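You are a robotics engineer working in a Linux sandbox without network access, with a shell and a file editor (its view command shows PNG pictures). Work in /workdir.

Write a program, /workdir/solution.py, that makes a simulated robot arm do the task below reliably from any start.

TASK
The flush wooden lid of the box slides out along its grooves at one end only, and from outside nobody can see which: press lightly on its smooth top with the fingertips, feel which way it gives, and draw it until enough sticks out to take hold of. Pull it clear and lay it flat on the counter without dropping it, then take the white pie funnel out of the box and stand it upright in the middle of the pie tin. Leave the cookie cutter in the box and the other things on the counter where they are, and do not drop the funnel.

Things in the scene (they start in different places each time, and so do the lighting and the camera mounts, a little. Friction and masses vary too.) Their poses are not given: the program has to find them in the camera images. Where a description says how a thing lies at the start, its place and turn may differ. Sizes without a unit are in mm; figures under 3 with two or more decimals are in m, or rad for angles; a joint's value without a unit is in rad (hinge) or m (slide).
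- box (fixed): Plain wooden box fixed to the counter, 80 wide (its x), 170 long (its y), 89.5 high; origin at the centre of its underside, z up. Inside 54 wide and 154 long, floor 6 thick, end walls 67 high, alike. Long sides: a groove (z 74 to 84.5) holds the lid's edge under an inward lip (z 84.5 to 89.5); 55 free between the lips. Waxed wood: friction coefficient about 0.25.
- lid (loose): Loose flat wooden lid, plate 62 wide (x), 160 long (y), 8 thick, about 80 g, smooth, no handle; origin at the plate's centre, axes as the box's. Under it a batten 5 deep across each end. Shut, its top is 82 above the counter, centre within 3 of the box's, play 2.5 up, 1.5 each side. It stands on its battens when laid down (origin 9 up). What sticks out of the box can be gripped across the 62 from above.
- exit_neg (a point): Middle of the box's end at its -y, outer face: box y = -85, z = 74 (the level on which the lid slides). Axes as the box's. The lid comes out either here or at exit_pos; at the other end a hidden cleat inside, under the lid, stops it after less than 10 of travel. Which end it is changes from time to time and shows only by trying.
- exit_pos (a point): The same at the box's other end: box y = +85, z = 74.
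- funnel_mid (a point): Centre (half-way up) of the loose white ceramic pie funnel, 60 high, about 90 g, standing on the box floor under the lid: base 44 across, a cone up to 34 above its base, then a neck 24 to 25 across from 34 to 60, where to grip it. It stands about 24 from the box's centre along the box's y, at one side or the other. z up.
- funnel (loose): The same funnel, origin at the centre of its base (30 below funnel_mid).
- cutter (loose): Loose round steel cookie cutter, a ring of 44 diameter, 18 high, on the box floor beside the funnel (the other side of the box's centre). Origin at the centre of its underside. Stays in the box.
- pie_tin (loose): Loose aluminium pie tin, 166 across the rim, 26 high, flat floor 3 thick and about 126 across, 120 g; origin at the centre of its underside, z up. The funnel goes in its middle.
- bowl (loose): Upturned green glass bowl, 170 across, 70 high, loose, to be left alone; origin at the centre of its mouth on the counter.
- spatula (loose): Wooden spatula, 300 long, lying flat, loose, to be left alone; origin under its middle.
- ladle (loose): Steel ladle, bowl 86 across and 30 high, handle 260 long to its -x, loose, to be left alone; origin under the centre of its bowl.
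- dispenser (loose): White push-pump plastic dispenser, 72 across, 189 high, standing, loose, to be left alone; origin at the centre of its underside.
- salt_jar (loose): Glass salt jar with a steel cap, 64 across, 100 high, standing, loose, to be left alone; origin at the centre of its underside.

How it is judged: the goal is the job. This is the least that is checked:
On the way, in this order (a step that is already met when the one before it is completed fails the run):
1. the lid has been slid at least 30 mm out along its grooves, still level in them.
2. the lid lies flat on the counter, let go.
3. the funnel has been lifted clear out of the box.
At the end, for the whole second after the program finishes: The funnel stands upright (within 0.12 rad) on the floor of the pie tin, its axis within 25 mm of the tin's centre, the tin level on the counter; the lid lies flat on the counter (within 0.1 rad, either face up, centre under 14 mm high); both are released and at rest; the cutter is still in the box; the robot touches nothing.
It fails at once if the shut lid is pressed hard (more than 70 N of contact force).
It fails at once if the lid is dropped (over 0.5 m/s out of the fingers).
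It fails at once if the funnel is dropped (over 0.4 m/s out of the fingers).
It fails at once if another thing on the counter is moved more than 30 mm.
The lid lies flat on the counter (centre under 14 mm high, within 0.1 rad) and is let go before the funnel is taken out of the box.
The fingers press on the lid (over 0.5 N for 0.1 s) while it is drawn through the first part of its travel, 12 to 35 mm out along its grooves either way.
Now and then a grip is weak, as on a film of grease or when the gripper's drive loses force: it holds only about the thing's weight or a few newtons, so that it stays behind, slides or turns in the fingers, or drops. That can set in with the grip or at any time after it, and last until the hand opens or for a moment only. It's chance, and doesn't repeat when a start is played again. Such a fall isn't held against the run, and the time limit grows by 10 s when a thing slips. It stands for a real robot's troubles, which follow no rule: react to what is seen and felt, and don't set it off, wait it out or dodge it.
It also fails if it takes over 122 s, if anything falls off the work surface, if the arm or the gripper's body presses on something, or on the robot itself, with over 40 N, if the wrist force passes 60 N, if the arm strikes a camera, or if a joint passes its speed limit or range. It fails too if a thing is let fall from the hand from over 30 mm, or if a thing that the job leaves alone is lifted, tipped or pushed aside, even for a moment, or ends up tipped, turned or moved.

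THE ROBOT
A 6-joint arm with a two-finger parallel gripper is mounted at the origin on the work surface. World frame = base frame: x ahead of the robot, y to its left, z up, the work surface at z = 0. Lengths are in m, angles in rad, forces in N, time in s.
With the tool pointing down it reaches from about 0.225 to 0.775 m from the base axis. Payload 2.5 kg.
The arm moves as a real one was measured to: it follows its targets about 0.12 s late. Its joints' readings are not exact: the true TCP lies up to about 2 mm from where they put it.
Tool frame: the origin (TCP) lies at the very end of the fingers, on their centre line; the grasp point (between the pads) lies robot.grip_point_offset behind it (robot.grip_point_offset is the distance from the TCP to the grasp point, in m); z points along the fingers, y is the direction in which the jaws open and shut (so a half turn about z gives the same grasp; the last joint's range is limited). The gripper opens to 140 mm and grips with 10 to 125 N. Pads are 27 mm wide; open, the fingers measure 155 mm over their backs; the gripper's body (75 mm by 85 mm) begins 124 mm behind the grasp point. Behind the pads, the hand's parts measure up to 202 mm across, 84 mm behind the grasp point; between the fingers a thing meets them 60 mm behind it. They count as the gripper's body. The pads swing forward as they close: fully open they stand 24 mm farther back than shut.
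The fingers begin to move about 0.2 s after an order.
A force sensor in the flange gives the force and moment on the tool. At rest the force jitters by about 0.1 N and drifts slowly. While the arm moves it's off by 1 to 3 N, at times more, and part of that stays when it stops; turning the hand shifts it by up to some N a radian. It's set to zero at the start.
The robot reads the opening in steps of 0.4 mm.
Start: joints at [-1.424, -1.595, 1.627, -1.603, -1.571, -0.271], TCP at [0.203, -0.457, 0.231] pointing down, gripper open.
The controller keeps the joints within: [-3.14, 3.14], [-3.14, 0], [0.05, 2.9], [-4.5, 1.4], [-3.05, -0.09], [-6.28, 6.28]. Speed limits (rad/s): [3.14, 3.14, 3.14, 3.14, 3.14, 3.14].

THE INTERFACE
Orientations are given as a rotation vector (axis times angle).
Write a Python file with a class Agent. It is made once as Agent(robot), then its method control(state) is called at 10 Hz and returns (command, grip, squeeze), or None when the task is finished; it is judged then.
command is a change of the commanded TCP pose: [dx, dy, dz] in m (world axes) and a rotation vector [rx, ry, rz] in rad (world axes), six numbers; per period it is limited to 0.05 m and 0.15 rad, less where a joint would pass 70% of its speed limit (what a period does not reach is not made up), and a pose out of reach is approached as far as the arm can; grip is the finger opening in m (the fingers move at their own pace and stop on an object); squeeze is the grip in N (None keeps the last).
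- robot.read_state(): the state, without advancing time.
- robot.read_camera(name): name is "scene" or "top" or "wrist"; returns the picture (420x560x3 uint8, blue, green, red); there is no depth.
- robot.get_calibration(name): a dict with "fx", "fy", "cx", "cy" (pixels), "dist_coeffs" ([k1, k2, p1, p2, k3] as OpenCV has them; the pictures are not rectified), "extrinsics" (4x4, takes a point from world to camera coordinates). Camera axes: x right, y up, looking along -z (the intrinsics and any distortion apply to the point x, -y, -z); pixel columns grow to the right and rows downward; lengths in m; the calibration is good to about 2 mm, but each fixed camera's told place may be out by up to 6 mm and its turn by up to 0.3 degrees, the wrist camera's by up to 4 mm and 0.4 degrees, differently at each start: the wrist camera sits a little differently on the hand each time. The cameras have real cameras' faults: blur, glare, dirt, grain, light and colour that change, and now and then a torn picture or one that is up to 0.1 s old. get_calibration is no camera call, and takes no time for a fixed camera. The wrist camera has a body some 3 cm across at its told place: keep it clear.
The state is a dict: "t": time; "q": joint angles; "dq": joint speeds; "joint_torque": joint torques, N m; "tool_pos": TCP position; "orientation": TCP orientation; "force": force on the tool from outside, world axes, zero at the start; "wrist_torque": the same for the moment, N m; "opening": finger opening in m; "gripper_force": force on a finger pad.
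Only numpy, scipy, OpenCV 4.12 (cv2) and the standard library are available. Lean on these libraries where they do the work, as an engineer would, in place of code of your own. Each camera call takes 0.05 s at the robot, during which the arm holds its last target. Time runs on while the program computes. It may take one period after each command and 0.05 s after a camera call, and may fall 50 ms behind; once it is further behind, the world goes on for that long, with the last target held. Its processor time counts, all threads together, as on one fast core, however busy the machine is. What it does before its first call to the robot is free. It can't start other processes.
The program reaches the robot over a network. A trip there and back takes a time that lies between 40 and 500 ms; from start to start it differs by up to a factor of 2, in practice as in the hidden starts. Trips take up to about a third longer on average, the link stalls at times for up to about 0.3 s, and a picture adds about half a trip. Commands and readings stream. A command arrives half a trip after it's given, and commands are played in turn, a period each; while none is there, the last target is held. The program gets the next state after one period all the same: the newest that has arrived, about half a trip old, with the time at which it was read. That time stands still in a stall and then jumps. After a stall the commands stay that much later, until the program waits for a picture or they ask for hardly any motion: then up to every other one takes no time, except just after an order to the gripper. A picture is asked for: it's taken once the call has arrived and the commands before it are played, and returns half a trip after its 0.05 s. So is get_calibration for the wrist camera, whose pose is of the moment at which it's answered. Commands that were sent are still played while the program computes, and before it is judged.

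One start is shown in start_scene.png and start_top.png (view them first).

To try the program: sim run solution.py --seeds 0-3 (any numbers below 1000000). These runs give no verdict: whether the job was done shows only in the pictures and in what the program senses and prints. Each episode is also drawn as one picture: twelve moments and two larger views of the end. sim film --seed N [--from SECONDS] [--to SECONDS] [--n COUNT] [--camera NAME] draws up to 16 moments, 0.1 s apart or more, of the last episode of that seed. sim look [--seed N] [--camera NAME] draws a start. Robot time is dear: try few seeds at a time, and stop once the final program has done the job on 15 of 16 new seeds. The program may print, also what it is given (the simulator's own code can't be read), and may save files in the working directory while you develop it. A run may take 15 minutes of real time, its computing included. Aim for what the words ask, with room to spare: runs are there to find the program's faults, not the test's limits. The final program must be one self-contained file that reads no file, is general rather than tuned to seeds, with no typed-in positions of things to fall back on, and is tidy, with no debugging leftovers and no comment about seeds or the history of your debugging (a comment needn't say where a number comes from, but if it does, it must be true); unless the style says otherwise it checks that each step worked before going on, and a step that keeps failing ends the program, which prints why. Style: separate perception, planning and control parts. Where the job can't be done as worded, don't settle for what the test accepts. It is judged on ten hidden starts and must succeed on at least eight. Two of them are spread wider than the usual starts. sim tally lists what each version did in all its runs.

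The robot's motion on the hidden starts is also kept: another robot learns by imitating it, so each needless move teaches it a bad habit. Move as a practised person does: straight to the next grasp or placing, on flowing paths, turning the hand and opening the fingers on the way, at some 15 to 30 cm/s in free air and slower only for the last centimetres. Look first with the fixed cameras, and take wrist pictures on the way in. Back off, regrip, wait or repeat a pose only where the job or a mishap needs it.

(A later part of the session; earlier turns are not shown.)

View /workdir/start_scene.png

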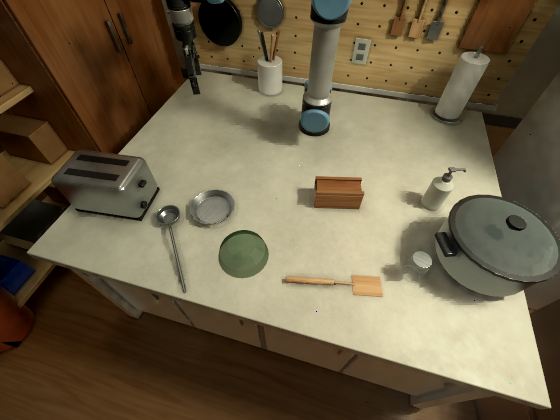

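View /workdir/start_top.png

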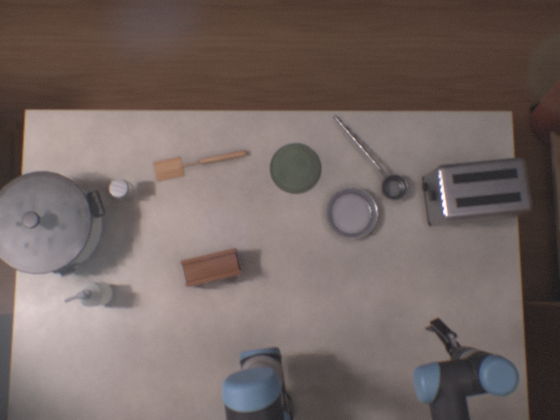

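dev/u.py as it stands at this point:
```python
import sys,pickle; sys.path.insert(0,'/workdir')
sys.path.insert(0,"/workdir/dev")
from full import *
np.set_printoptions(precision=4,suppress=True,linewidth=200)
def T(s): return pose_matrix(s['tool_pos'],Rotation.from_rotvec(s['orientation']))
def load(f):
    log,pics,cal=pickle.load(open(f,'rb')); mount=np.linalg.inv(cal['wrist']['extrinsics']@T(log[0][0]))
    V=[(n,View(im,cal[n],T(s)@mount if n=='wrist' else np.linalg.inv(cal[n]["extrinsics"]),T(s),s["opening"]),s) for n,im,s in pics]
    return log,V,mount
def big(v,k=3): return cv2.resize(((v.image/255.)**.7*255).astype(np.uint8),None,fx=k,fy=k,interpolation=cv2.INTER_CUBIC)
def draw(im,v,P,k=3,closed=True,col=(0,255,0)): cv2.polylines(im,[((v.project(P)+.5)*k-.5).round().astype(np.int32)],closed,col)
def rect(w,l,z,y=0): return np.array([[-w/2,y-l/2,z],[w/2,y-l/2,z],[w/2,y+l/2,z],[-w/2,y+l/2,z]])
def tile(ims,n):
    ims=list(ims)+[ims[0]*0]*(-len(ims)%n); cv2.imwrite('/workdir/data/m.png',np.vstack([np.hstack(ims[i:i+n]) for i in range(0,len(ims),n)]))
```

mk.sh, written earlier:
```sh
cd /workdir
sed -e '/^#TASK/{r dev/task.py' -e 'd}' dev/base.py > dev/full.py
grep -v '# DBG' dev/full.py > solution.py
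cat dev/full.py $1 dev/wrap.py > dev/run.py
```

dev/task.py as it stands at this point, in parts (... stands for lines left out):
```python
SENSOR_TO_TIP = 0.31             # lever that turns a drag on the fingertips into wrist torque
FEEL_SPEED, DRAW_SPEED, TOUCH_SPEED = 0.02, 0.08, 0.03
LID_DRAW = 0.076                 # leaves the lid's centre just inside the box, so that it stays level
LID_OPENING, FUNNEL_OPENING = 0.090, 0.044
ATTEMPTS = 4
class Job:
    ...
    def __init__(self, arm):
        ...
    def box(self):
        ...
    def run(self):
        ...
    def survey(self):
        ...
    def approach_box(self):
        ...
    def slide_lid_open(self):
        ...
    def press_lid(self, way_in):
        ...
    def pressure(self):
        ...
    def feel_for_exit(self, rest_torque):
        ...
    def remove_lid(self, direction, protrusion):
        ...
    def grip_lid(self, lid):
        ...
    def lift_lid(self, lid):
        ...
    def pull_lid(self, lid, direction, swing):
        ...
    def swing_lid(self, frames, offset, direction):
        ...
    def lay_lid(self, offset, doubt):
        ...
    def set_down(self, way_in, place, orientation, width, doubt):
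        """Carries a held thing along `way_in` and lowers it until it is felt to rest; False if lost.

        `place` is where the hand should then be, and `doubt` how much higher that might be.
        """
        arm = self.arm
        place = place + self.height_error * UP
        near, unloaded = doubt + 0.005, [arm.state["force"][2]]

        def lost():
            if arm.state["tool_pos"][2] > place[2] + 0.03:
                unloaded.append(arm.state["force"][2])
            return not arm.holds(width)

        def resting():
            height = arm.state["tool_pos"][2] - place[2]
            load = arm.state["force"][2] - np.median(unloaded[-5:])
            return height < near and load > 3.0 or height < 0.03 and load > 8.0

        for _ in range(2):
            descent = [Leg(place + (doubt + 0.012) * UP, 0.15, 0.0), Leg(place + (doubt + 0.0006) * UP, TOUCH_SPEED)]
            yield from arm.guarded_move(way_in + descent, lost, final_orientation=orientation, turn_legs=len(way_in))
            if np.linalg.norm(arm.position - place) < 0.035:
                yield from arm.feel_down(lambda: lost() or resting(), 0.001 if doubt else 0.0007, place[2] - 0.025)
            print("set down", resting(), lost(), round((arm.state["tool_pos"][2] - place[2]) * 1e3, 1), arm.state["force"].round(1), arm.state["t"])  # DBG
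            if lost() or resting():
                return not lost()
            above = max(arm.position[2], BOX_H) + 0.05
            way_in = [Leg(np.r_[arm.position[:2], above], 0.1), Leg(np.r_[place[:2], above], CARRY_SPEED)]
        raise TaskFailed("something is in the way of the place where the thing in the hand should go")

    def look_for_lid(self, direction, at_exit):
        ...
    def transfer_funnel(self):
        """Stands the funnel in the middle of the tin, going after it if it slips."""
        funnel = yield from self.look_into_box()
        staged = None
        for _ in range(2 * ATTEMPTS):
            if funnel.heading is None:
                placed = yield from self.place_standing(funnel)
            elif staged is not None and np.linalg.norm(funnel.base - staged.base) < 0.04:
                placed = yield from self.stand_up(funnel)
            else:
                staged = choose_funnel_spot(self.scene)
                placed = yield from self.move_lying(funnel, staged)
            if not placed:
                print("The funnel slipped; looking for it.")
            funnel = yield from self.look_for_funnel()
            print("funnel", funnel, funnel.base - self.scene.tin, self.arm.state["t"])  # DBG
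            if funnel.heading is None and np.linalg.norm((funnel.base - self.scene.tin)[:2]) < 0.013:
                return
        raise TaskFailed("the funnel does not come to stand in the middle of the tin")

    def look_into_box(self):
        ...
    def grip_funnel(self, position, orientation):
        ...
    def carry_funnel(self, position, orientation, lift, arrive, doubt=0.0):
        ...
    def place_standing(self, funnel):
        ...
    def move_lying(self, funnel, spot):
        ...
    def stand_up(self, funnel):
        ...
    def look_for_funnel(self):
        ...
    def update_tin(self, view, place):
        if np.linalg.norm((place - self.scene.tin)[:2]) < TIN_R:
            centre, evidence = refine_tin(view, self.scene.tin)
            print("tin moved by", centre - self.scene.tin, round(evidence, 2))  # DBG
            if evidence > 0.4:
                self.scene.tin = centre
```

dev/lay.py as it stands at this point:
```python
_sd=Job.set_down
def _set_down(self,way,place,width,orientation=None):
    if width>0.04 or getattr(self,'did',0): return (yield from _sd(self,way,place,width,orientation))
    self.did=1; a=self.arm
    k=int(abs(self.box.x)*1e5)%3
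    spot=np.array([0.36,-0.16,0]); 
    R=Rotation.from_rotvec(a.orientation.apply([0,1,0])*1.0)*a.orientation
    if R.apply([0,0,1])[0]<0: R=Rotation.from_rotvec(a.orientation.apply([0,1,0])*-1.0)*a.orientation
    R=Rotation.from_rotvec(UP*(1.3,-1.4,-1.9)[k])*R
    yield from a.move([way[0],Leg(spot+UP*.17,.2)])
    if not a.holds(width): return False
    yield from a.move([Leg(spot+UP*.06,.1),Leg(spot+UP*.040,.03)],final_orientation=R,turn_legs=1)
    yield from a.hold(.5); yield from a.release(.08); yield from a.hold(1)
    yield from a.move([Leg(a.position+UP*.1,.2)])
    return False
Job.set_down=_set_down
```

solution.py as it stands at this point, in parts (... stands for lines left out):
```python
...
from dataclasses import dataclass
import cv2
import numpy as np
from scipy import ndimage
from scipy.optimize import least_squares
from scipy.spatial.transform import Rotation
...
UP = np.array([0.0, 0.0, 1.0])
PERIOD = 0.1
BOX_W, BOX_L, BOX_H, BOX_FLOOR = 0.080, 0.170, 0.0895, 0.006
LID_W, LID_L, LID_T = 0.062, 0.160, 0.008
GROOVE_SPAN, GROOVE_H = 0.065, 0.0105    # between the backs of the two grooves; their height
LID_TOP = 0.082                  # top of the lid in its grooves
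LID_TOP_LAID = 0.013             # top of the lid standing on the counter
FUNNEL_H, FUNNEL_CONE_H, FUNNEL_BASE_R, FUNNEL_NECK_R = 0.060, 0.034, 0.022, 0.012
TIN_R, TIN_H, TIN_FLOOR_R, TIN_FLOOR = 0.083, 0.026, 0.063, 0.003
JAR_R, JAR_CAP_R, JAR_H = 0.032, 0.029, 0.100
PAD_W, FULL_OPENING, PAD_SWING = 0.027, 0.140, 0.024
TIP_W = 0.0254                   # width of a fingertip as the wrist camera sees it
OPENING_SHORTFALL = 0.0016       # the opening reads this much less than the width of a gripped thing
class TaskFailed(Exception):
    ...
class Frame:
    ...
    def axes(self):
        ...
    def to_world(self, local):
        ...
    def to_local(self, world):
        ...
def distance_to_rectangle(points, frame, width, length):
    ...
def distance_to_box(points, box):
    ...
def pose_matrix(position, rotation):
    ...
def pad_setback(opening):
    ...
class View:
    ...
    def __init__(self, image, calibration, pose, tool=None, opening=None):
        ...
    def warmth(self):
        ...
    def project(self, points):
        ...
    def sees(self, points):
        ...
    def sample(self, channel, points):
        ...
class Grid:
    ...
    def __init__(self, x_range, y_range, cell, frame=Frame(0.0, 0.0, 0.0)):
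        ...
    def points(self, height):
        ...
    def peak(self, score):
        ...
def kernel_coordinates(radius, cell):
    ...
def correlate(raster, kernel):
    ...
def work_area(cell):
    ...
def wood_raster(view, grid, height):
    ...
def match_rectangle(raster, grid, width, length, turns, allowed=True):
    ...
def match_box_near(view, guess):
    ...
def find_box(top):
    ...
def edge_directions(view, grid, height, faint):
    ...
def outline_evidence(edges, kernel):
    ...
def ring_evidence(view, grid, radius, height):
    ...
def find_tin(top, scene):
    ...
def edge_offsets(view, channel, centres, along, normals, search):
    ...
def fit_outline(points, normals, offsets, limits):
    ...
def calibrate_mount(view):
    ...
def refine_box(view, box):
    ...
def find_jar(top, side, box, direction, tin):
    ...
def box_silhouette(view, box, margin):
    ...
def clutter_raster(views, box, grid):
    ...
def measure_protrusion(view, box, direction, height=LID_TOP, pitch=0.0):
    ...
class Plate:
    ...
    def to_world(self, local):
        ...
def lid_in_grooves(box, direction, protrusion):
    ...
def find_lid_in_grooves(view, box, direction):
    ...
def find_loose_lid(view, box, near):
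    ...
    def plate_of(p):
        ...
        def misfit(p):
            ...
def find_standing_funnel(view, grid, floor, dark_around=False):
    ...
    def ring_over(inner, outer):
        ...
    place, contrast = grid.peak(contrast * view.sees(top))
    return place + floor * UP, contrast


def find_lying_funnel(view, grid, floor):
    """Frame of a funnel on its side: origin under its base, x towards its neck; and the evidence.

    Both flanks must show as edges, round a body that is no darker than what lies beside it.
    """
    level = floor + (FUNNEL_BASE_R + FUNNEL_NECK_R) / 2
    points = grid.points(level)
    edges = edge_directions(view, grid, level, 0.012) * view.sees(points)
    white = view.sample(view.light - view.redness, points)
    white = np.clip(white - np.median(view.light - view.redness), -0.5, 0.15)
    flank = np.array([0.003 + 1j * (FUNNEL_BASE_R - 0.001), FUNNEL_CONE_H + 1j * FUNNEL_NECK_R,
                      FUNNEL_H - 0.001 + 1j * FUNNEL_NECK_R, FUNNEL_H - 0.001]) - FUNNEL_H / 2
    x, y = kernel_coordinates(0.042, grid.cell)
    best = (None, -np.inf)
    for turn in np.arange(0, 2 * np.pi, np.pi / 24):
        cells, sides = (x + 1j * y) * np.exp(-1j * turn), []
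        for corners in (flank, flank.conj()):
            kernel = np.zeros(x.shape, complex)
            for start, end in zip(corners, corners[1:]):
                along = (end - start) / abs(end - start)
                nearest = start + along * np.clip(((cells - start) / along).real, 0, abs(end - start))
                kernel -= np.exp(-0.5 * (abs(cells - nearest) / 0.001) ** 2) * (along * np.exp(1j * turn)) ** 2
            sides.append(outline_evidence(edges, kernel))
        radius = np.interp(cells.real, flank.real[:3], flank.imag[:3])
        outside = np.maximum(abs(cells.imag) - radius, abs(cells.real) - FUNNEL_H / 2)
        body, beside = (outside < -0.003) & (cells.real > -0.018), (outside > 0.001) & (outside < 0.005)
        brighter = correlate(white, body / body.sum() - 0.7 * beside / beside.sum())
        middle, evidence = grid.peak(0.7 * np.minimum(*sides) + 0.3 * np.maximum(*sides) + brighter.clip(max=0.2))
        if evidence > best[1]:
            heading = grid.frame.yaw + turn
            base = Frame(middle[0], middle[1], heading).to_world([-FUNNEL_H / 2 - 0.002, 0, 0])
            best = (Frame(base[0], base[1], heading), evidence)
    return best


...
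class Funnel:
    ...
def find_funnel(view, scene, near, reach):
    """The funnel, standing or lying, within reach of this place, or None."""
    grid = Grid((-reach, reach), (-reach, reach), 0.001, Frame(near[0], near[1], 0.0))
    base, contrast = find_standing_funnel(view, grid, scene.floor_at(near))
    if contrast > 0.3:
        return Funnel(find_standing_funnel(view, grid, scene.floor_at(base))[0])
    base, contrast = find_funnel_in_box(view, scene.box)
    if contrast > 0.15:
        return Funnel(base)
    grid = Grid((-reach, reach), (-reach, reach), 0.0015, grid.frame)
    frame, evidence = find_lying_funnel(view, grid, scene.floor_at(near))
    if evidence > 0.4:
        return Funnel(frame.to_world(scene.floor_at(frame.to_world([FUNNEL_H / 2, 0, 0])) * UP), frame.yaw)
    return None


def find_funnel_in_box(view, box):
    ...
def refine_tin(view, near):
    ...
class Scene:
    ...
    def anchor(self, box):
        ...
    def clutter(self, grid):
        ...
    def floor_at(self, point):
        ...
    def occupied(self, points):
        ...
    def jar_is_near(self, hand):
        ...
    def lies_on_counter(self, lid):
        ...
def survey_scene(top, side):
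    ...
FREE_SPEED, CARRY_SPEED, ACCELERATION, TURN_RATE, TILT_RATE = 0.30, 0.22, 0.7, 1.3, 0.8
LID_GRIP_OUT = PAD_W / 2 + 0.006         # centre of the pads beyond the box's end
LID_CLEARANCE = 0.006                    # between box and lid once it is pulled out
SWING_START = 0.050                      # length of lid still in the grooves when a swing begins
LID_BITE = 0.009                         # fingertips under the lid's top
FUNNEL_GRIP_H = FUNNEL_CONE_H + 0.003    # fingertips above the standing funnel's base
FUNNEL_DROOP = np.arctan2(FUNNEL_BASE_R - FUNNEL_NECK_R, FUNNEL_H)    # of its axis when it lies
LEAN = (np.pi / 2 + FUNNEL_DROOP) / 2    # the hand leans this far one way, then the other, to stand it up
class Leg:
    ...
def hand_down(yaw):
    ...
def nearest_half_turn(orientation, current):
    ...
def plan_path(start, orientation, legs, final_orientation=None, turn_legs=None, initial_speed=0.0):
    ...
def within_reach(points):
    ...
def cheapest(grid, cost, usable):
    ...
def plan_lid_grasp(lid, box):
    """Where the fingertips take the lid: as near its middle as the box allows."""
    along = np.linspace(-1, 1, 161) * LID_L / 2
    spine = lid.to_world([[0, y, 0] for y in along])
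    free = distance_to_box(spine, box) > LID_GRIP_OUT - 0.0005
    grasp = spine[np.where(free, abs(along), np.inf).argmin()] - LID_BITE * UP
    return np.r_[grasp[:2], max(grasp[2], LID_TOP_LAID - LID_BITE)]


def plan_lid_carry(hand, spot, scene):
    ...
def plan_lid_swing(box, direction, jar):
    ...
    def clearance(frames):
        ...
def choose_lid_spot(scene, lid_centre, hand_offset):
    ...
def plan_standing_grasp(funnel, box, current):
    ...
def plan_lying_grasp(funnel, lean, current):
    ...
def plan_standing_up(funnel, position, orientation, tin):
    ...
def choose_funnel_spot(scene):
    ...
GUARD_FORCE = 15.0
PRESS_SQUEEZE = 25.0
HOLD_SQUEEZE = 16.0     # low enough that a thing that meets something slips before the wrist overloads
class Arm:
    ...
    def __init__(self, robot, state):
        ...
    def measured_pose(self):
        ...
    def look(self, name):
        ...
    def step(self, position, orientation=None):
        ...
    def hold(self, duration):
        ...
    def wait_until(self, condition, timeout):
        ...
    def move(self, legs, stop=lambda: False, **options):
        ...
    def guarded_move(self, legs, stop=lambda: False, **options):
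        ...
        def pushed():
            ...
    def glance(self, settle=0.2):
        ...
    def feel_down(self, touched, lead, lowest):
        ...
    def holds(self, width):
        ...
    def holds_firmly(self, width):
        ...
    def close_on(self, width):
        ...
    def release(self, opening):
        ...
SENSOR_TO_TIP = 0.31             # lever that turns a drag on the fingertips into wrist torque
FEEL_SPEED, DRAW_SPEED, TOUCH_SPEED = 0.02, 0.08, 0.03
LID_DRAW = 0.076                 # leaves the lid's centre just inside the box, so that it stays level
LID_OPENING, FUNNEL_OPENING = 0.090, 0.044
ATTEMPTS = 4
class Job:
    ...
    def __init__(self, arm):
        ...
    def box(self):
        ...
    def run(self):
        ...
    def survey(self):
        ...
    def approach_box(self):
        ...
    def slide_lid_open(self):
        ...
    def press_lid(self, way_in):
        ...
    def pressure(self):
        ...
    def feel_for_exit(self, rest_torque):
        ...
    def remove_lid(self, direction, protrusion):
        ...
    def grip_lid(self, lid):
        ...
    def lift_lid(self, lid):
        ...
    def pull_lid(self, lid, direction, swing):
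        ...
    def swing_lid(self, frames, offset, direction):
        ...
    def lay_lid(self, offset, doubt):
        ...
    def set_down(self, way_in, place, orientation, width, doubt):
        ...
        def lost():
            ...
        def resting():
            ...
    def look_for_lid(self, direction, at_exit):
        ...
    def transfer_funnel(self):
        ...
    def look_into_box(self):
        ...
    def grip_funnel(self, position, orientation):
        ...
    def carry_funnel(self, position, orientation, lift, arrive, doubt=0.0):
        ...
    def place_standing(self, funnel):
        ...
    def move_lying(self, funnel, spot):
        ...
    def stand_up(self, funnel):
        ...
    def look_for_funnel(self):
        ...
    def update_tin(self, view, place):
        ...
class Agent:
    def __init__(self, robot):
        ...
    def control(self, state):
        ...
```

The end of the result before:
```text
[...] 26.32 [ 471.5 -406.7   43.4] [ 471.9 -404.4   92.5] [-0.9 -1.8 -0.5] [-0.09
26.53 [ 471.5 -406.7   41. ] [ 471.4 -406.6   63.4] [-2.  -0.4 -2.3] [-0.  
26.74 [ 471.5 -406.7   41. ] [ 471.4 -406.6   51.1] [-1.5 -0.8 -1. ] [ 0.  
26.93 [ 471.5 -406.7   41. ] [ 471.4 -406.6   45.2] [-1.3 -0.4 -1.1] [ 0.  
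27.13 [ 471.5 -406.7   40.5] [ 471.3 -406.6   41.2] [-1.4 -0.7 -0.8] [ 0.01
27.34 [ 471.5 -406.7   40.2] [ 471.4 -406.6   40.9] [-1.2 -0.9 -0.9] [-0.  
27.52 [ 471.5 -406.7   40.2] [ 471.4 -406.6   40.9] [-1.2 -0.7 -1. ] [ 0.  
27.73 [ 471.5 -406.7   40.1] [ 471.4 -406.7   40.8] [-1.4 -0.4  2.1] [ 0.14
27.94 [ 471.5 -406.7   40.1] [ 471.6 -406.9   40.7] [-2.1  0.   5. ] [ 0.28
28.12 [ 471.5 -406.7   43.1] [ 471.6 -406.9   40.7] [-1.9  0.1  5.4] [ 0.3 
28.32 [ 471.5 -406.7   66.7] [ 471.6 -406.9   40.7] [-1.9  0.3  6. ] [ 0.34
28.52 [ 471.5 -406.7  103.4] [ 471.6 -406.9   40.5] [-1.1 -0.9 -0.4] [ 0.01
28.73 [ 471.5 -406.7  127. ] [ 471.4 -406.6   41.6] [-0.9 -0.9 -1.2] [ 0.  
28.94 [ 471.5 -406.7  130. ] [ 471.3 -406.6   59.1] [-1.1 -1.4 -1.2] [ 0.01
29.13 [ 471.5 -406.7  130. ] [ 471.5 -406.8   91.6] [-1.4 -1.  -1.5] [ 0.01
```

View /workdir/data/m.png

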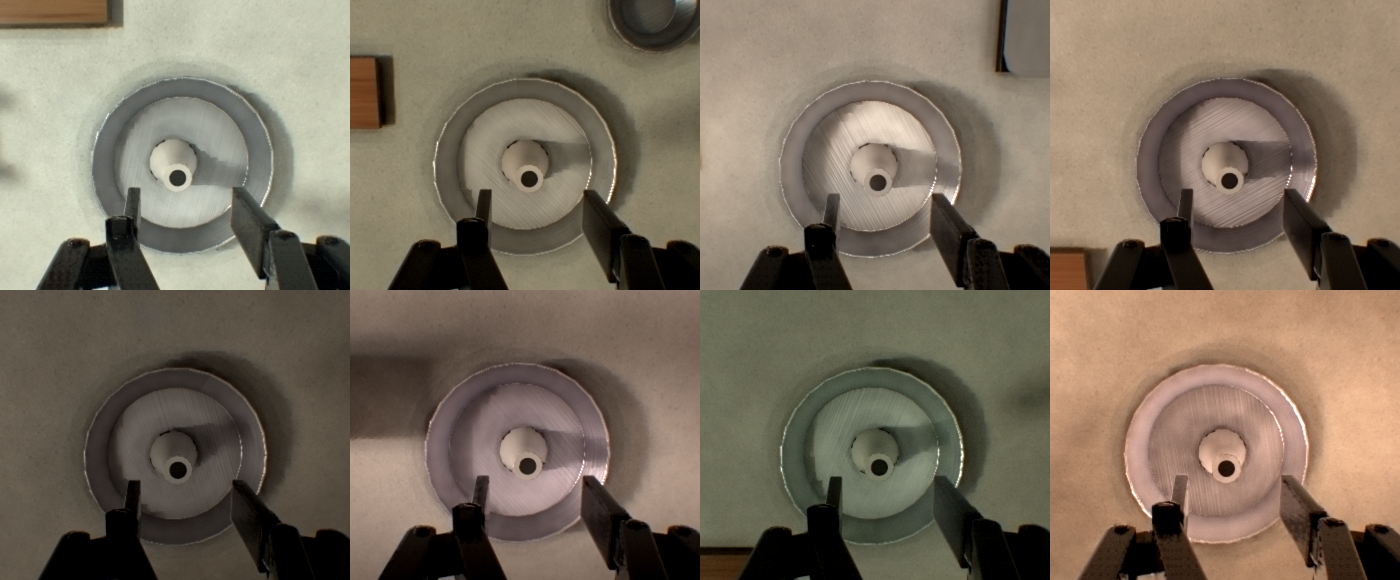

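```bash
cd /workdir; python3 - <<'E'
s=open('dev/task.py').read()
def rep(a,b):
    global s
    assert a in s,a
    s=s.replace(a,b)
rep("Leg(place + (doubt + 0.0006) * UP, TOUCH_SPEED)","Leg(place + doubt * UP, TOUCH_SPEED)")
rep("< 0.013:","< 0.016:")
open('dev/task.py','w').write(s)
s=open('dev/base.py').read()
rep("""    grasp = spine[np.where(free, abs(along), np.inf).argmin()] - LID_BITE * UP
""","""    bite = LID_BITE + (0.005 if lid.protrusion is None else 0.0)    # a loose lid's height is less sure
    grasp = spine[np.where(free, abs(along), np.inf).argmin()] - bite * UP
""")
open('dev/base.py','w').write(s)
E
sh dev/mk.sh; cat > dev/g11.py <<'E'
from u import *
out=[]
for fn in sys.argv[1:]:
    log,V,m0=load(fn); v=V[2][1]; m=calibrate_mount(v)
    for n,w,s in V[6:]:
        if s['opening']>.13:
            w.pose=w.tool@m; p=s['tool_pos']+w.tool[:3,:3]@[.05,-.02,0]
            g=Grid((-.15,.15),(-.15,.15),.0015,Frame(p[0],p[1],0)); fr,c=find_lying_funnel(w,g,0.0); st=find_standing_funnel(w,Grid((-.15,.15),(-.15,.15),.001,g.frame),0)[1]
            im=big(w,1); draw(im,w,fr.to_world([[0,.022,.022],[.034,.0125,.016],[.06,.012,.012],[.06,-.012,.012],[.034,-.0125,.016],[0,-.022,.022]]),1); im=im[:330,100:480].copy(); cv2.putText(im,'%.2f %.2f'%(c,st),(5,20),0,.7,(0,0,255),2); out.append(im)
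tile(out,6)
E
python3 dev/g11.py data/r_652204.pkl data/r_995731.pkl data/r_096830.pkl data/r_710957.pkl
```

View /workdir/data/m.png

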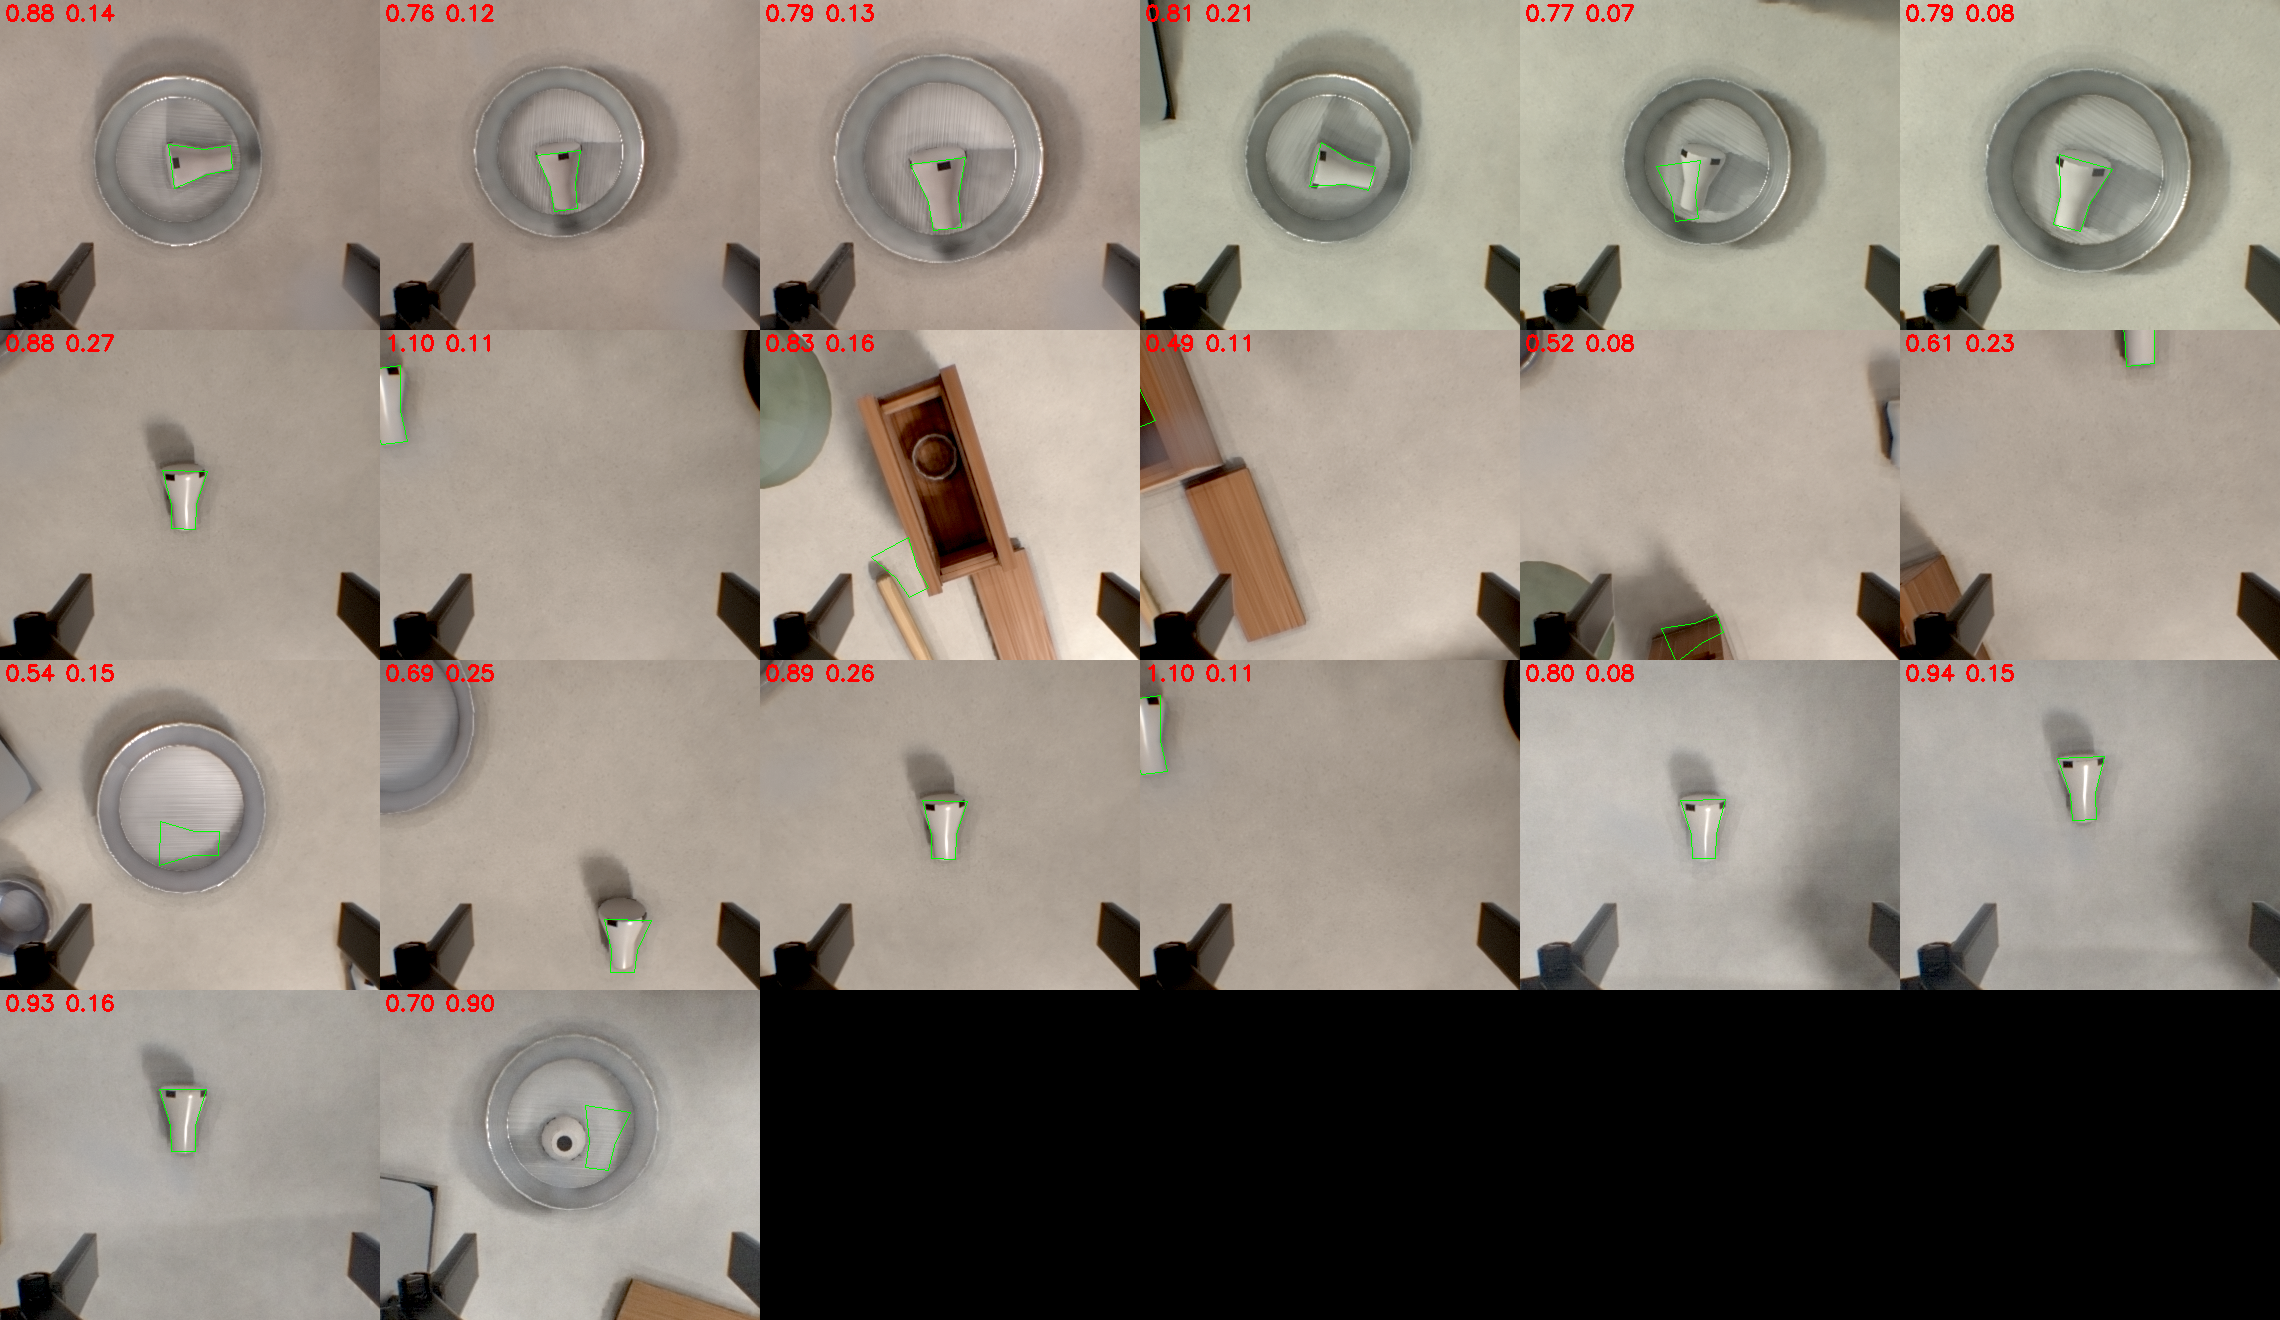

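```bash
cd /workdir; python3 - <<'E'
s=open('dev/base.py').read()
def rep(a,b):
    global s
    assert a in s,a
    s=s.replace(a,b)
rep("round a body that is no darker than what lies beside it.\n","round a body that is no darker than what lies beside it,\n    with one of the dark notches of the base at its wide end.\n")
rep("    flank = np.array([","""    light = view.sample(view.light, points)
    not_wood = np.clip(2.0 - (view.sample(view.redness, points) - np.median(view.redness)) / 0.1, 0, 1)
    notches = cv2.morphologyEx(light, cv2.MORPH_BLACKHAT, cv2.getStructuringElement(cv2.MORPH_ELLIPSE, (7, 7)))
    notches = np.clip(cv2.blur(notches, (3, 3)) / 0.5, 0, 1) * not_wood
    flank = np.array([""")
rep("""        middle, evidence = grid.peak(0.7 * np.minimum(*sides) + 0.3 * np.maximum(*sides) + brighter.clip(max=0.2))
""","""        foot = (cells.real > -0.029) & (cells.real < -0.022) & (abs(cells.imag) < 0.016)
        score = (0.7 * np.minimum(*sides) + 0.3 * np.maximum(*sides) + brighter.clip(max=0.2)
                 + 0.4 * cv2.dilate(notches, foot.astype(np.uint8)))
        middle, evidence = grid.peak(score * correlate(not_wood, body / body.sum()))
""")
rep("if contrast > 0.3:","if contrast > 0.42:")
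open('dev/base.py','w').write(s)
E
sh dev/mk.sh; python3 dev/g11.py data/r_652204.pkl data/r_995731.pkl data/r_096830.pkl data/r_710957.pkl
```

View /workdir/data/m.png

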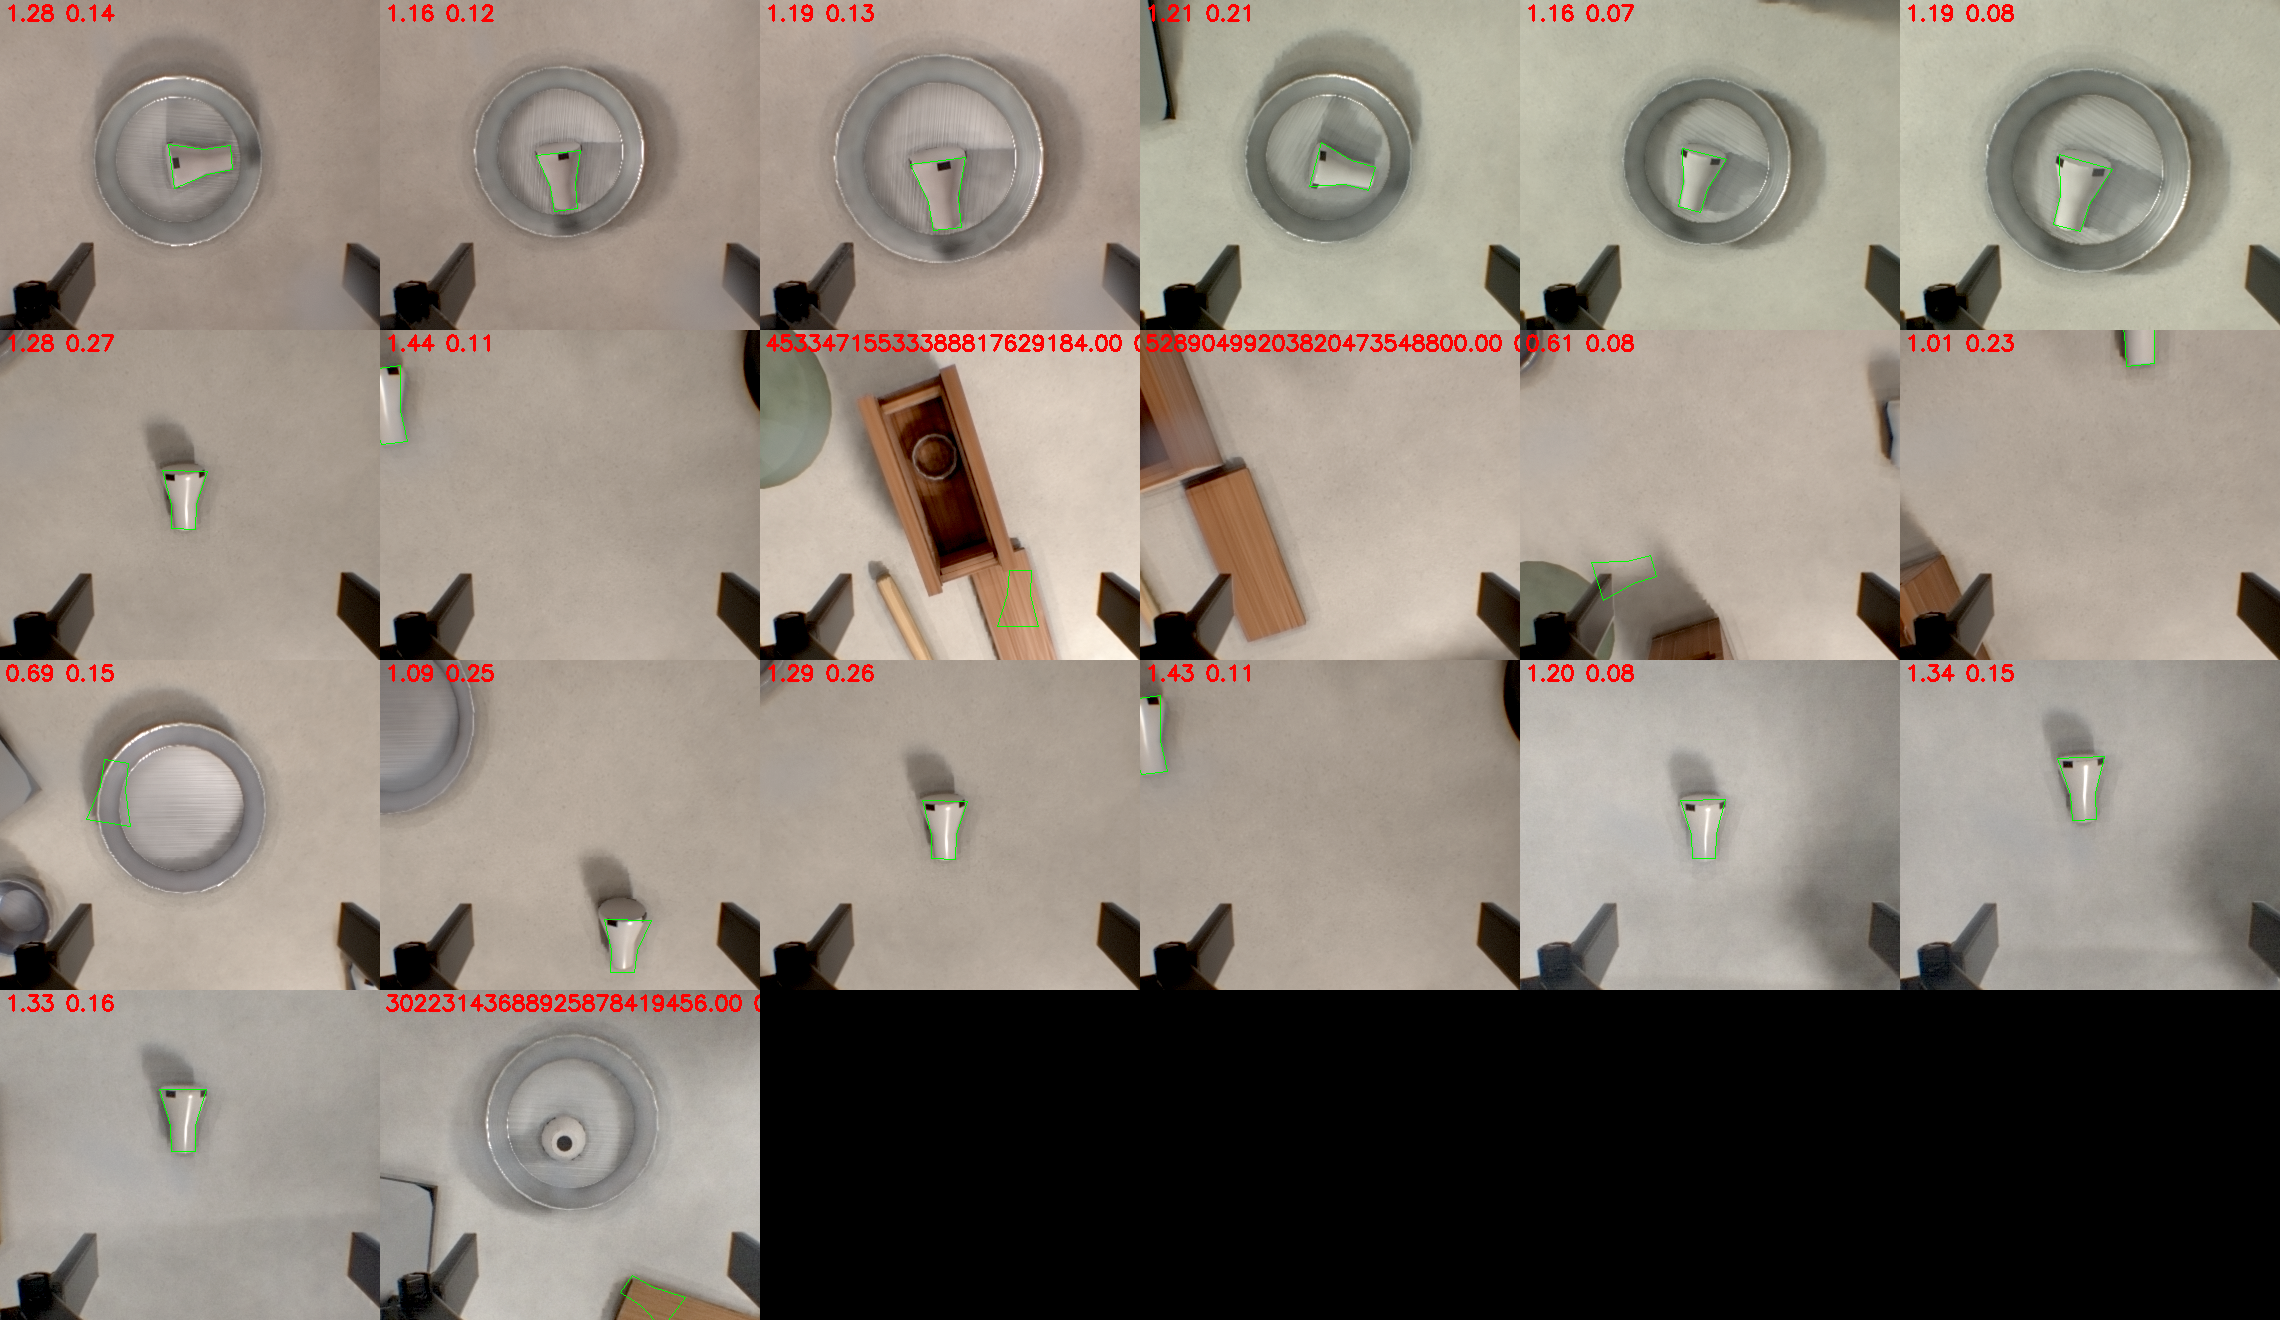

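```bash
cd /workdir; python3 - <<'E'
s=open('dev/base.py').read()
s=s.replace("foot.astype(np.uint8)))","foot.astype(np.uint8), borderType=cv2.BORDER_REPLICATE))").replace("    if evidence > 0.4:\n        return Funnel","    if evidence > 0.9:\n        return Funnel")
open('dev/base.py','w').write(s)
s=open('dev/task.py').read()
s=s.replace("""            elif staged is not None and""","""            elif self.scene.floor_at(funnel.base) == BOX_FLOOR:
                raise TaskFailed("the funnel fell over inside the box, where the fingers cannot get round it")
            elif staged is not None and""")
open('dev/task.py','w').write(s)
s=open('dev/lay.py').read()
s=s.replace("(self,way,place,width,orientation=None)","(self,way,place,orientation,width,doubt)").replace("_sd(self,way,place,width,orientation)","_sd(self,way,place,orientation,width,doubt)")
s=s.replace("k=int(abs(self.box.x)*1e5)%3","k=int(self.box.x>0.6)").replace("spot=np.array([0.36,-0.16,0]); ","spot=np.array([0.42,-0.18,0]) if k else self.scene.tin+[0.01,0,0.003]").replace("(1.3,-1.4,-1.9)[k]","(-0.3,0.6)[k]")
open('dev/lay.py','w').write(s)
E
sh dev/mk.sh dev/lay.py; python3 dev/g11.py data/r_096830.pkl; sim run dev/run.py --seeds 29,11 | sed 's/np.float64//g'; sim tally | tail -2
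```

```text
seed 29: ran (65.18 s, 1.88 s of it while the program computed)
  peaks (forces smoothed over 0.04 s; joint_speed as a share of its limit): {'wrist_N': 13.55, 'joint_speed': 0.49}
  printed:
    survey 0.617 0.18 -0.11 0.8 [ 0.49  -0.405  0.   ] 0.67
    /workdir/data/r_243455.pkl
    1.1:0.28/6 3.1:0.27/6 5.0:0.27/6 6.7:0.27/6 9.0:0.27/6 10.9:0.27/6 12.7:0.27/6 protrusion 1 0.0705
    jar [-0.036  0.254  0.   ] 0.88
    swing clearance 0.0028104721252941514
    pulled 0.11248301190677491 0.060799 20.181941986083984
    spot [-0.125       0.09151699  0.        ] [0.51091881 0.29023192 0.        ]
    set down True False -0.2 [-0.2 -2.   6.2] 19.4
    in box [1.65758313e-17 2.50000000e-02 6.00000000e-03] 0.7
    The funnel slipped; looking for it.
    standing [ 0.44602758 -0.33029325  0.        ] 0.1
    lying Frame(x=(0.43274038853260377), y=(-0.1777932535821572), yaw=(3.665191429188092)) 1.08
    funnel Funnel(base=array([ 0.43274039, -0.17779325,  0.        ]), heading=(3.665191429188092)) [-0.06583832  0.22164414  0.        ] 35.15
    set down True False -0.1 [ 0.1 -1.7  3.1] 44.8083
    standing [ 0.43532861 -0.07113109  0.        ] 0.09
    lying Frame(x=(0.4218286144828724), y=(-0.09813109064983844), yaw=(1.5707963267948966)) 1.17
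    standing [ 0.43332861 -0.06213109  0.        ] 0.11
    lying Frame(x=(0.42182861448287245), y=(-0.09963109064983836), yaw=(1.5707963267948966)) 1.28
    funnel Funnel(base=array([ 0.42182861, -0.09963109,  0.        ]), heading=(1.5707963267948966)) [-0.07675009  0.2998063   0.        ] 48.8167
    set down True False 3.1 [ 1.1 -5.   4.9] 59.9
    tin moved by [-0.006 -0.004  0.   ] 0.67
    standing [ 0.5024689  -0.39875633  0.003     ] 0.88
    funnel Funnel(base=array([ 0.5024689 , -0.39875633,  0.003     ]), heading=None) [0.00989019 0.00468106 0.003     ] 63.5417
    Done: the lid lies on the counter and the funnel stands in the tin.
seed 11: ran (56.49 s, 1.89 s of it while the program computed)
  peaks (forces smoothed over 0.04 s; joint_speed as a share of its limit): {'wrist_N': 16.97, 'joint_speed': 0.52}
  printed:
    survey 0.462 0.019 -0.24 0.83 [ 0.404 -0.471  0.   ] 0.62
    /workdir/data/r_995731.pkl
    1.0:0.33/10 2.9:0.33/10 4.8:0.33/10 6.7:0.33/10 8.8:0.33/10 10.5:0.33/10 12.8:0.33/10 protrusion 1 0.067
    jar [0.096 0.304 0.   ] 0.35
    pulled 0.16550656894545718 0.060799 20.18808603286743
    spot [-0.01        0.20749343  0.        ] [0.50938463 0.22706476 0.        ]
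    set down True False 0.4 [-2.1  0.3  6.3] 13.2
    in box [ 0.002 -0.024  0.006] 0.38
    The funnel slipped; looking for it.
    tin moved by [-2.00000000e-03  1.11022302e-16  0.00000000e+00] 0.73
    standing [ 0.43657673 -0.48625052  0.003     ] 0.08
    lying Frame(x=(0.4342895477220244), y=(-0.4692505211113267), yaw=(2.617993877991494)) 1.31
    funnel Funnel(base=array([ 0.43428955, -0.46925052,  0.003     ]), heading=(2.617993877991494)) [ 0.02173735 -0.00140232  0.003     ] 28.55
    set down True False -0.8 [-2.8  1.2  7.2] 38.5833
    standing [ 0.32747678 -0.008131    0.        ] 0.12
    lying Frame(x=(0.3354767843347665), y=(-0.03463099603052286), yaw=(1.5707963267948966)) 1.21
    standing [ 3.24476784e-01 -1.30996031e-04  0.00000000e+00] 0.21
    lying Frame(x=(0.33997678433476664), y=(-0.034630996030522776), yaw=(1.5707963267948966)) 1.27
    funnel Funnel(base=array([ 0.33997678, -0.034631  ,  0.        ]), heading=(1.5707963267948966)) [-0.07257541  0.43321721  0.        ] 42.2583
    set down True False 6.7 [-4.6  2.8  3.8] 51.5333
    tin moved by [1.11022302e-16 1.11022302e-16 0.00000000e+00] 0.71
    standing [ 0.41452315 -0.463749    0.003     ] 0.8
    funnel Funnel(base=array([ 0.41452315, -0.463749  ,  0.003     ]), heading=None) [0.00197095 0.0040992  0.003     ] 54.975
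    Done: the lid lies on the counter and the funnel stands in the tin.
seed 11 drawn, picture: /workdir/pics/film_34_11.png
seed 29 drawn, picture: /workdir/pics/film_34_29.png
2 run
version 11, dev/run.py: 2 runs, on seeds 11,29; peak wrist force 17 N, highest fall 0 mm, largest shift of a thing to be left alone 0 mm
The program as it stands hasn't run.
```

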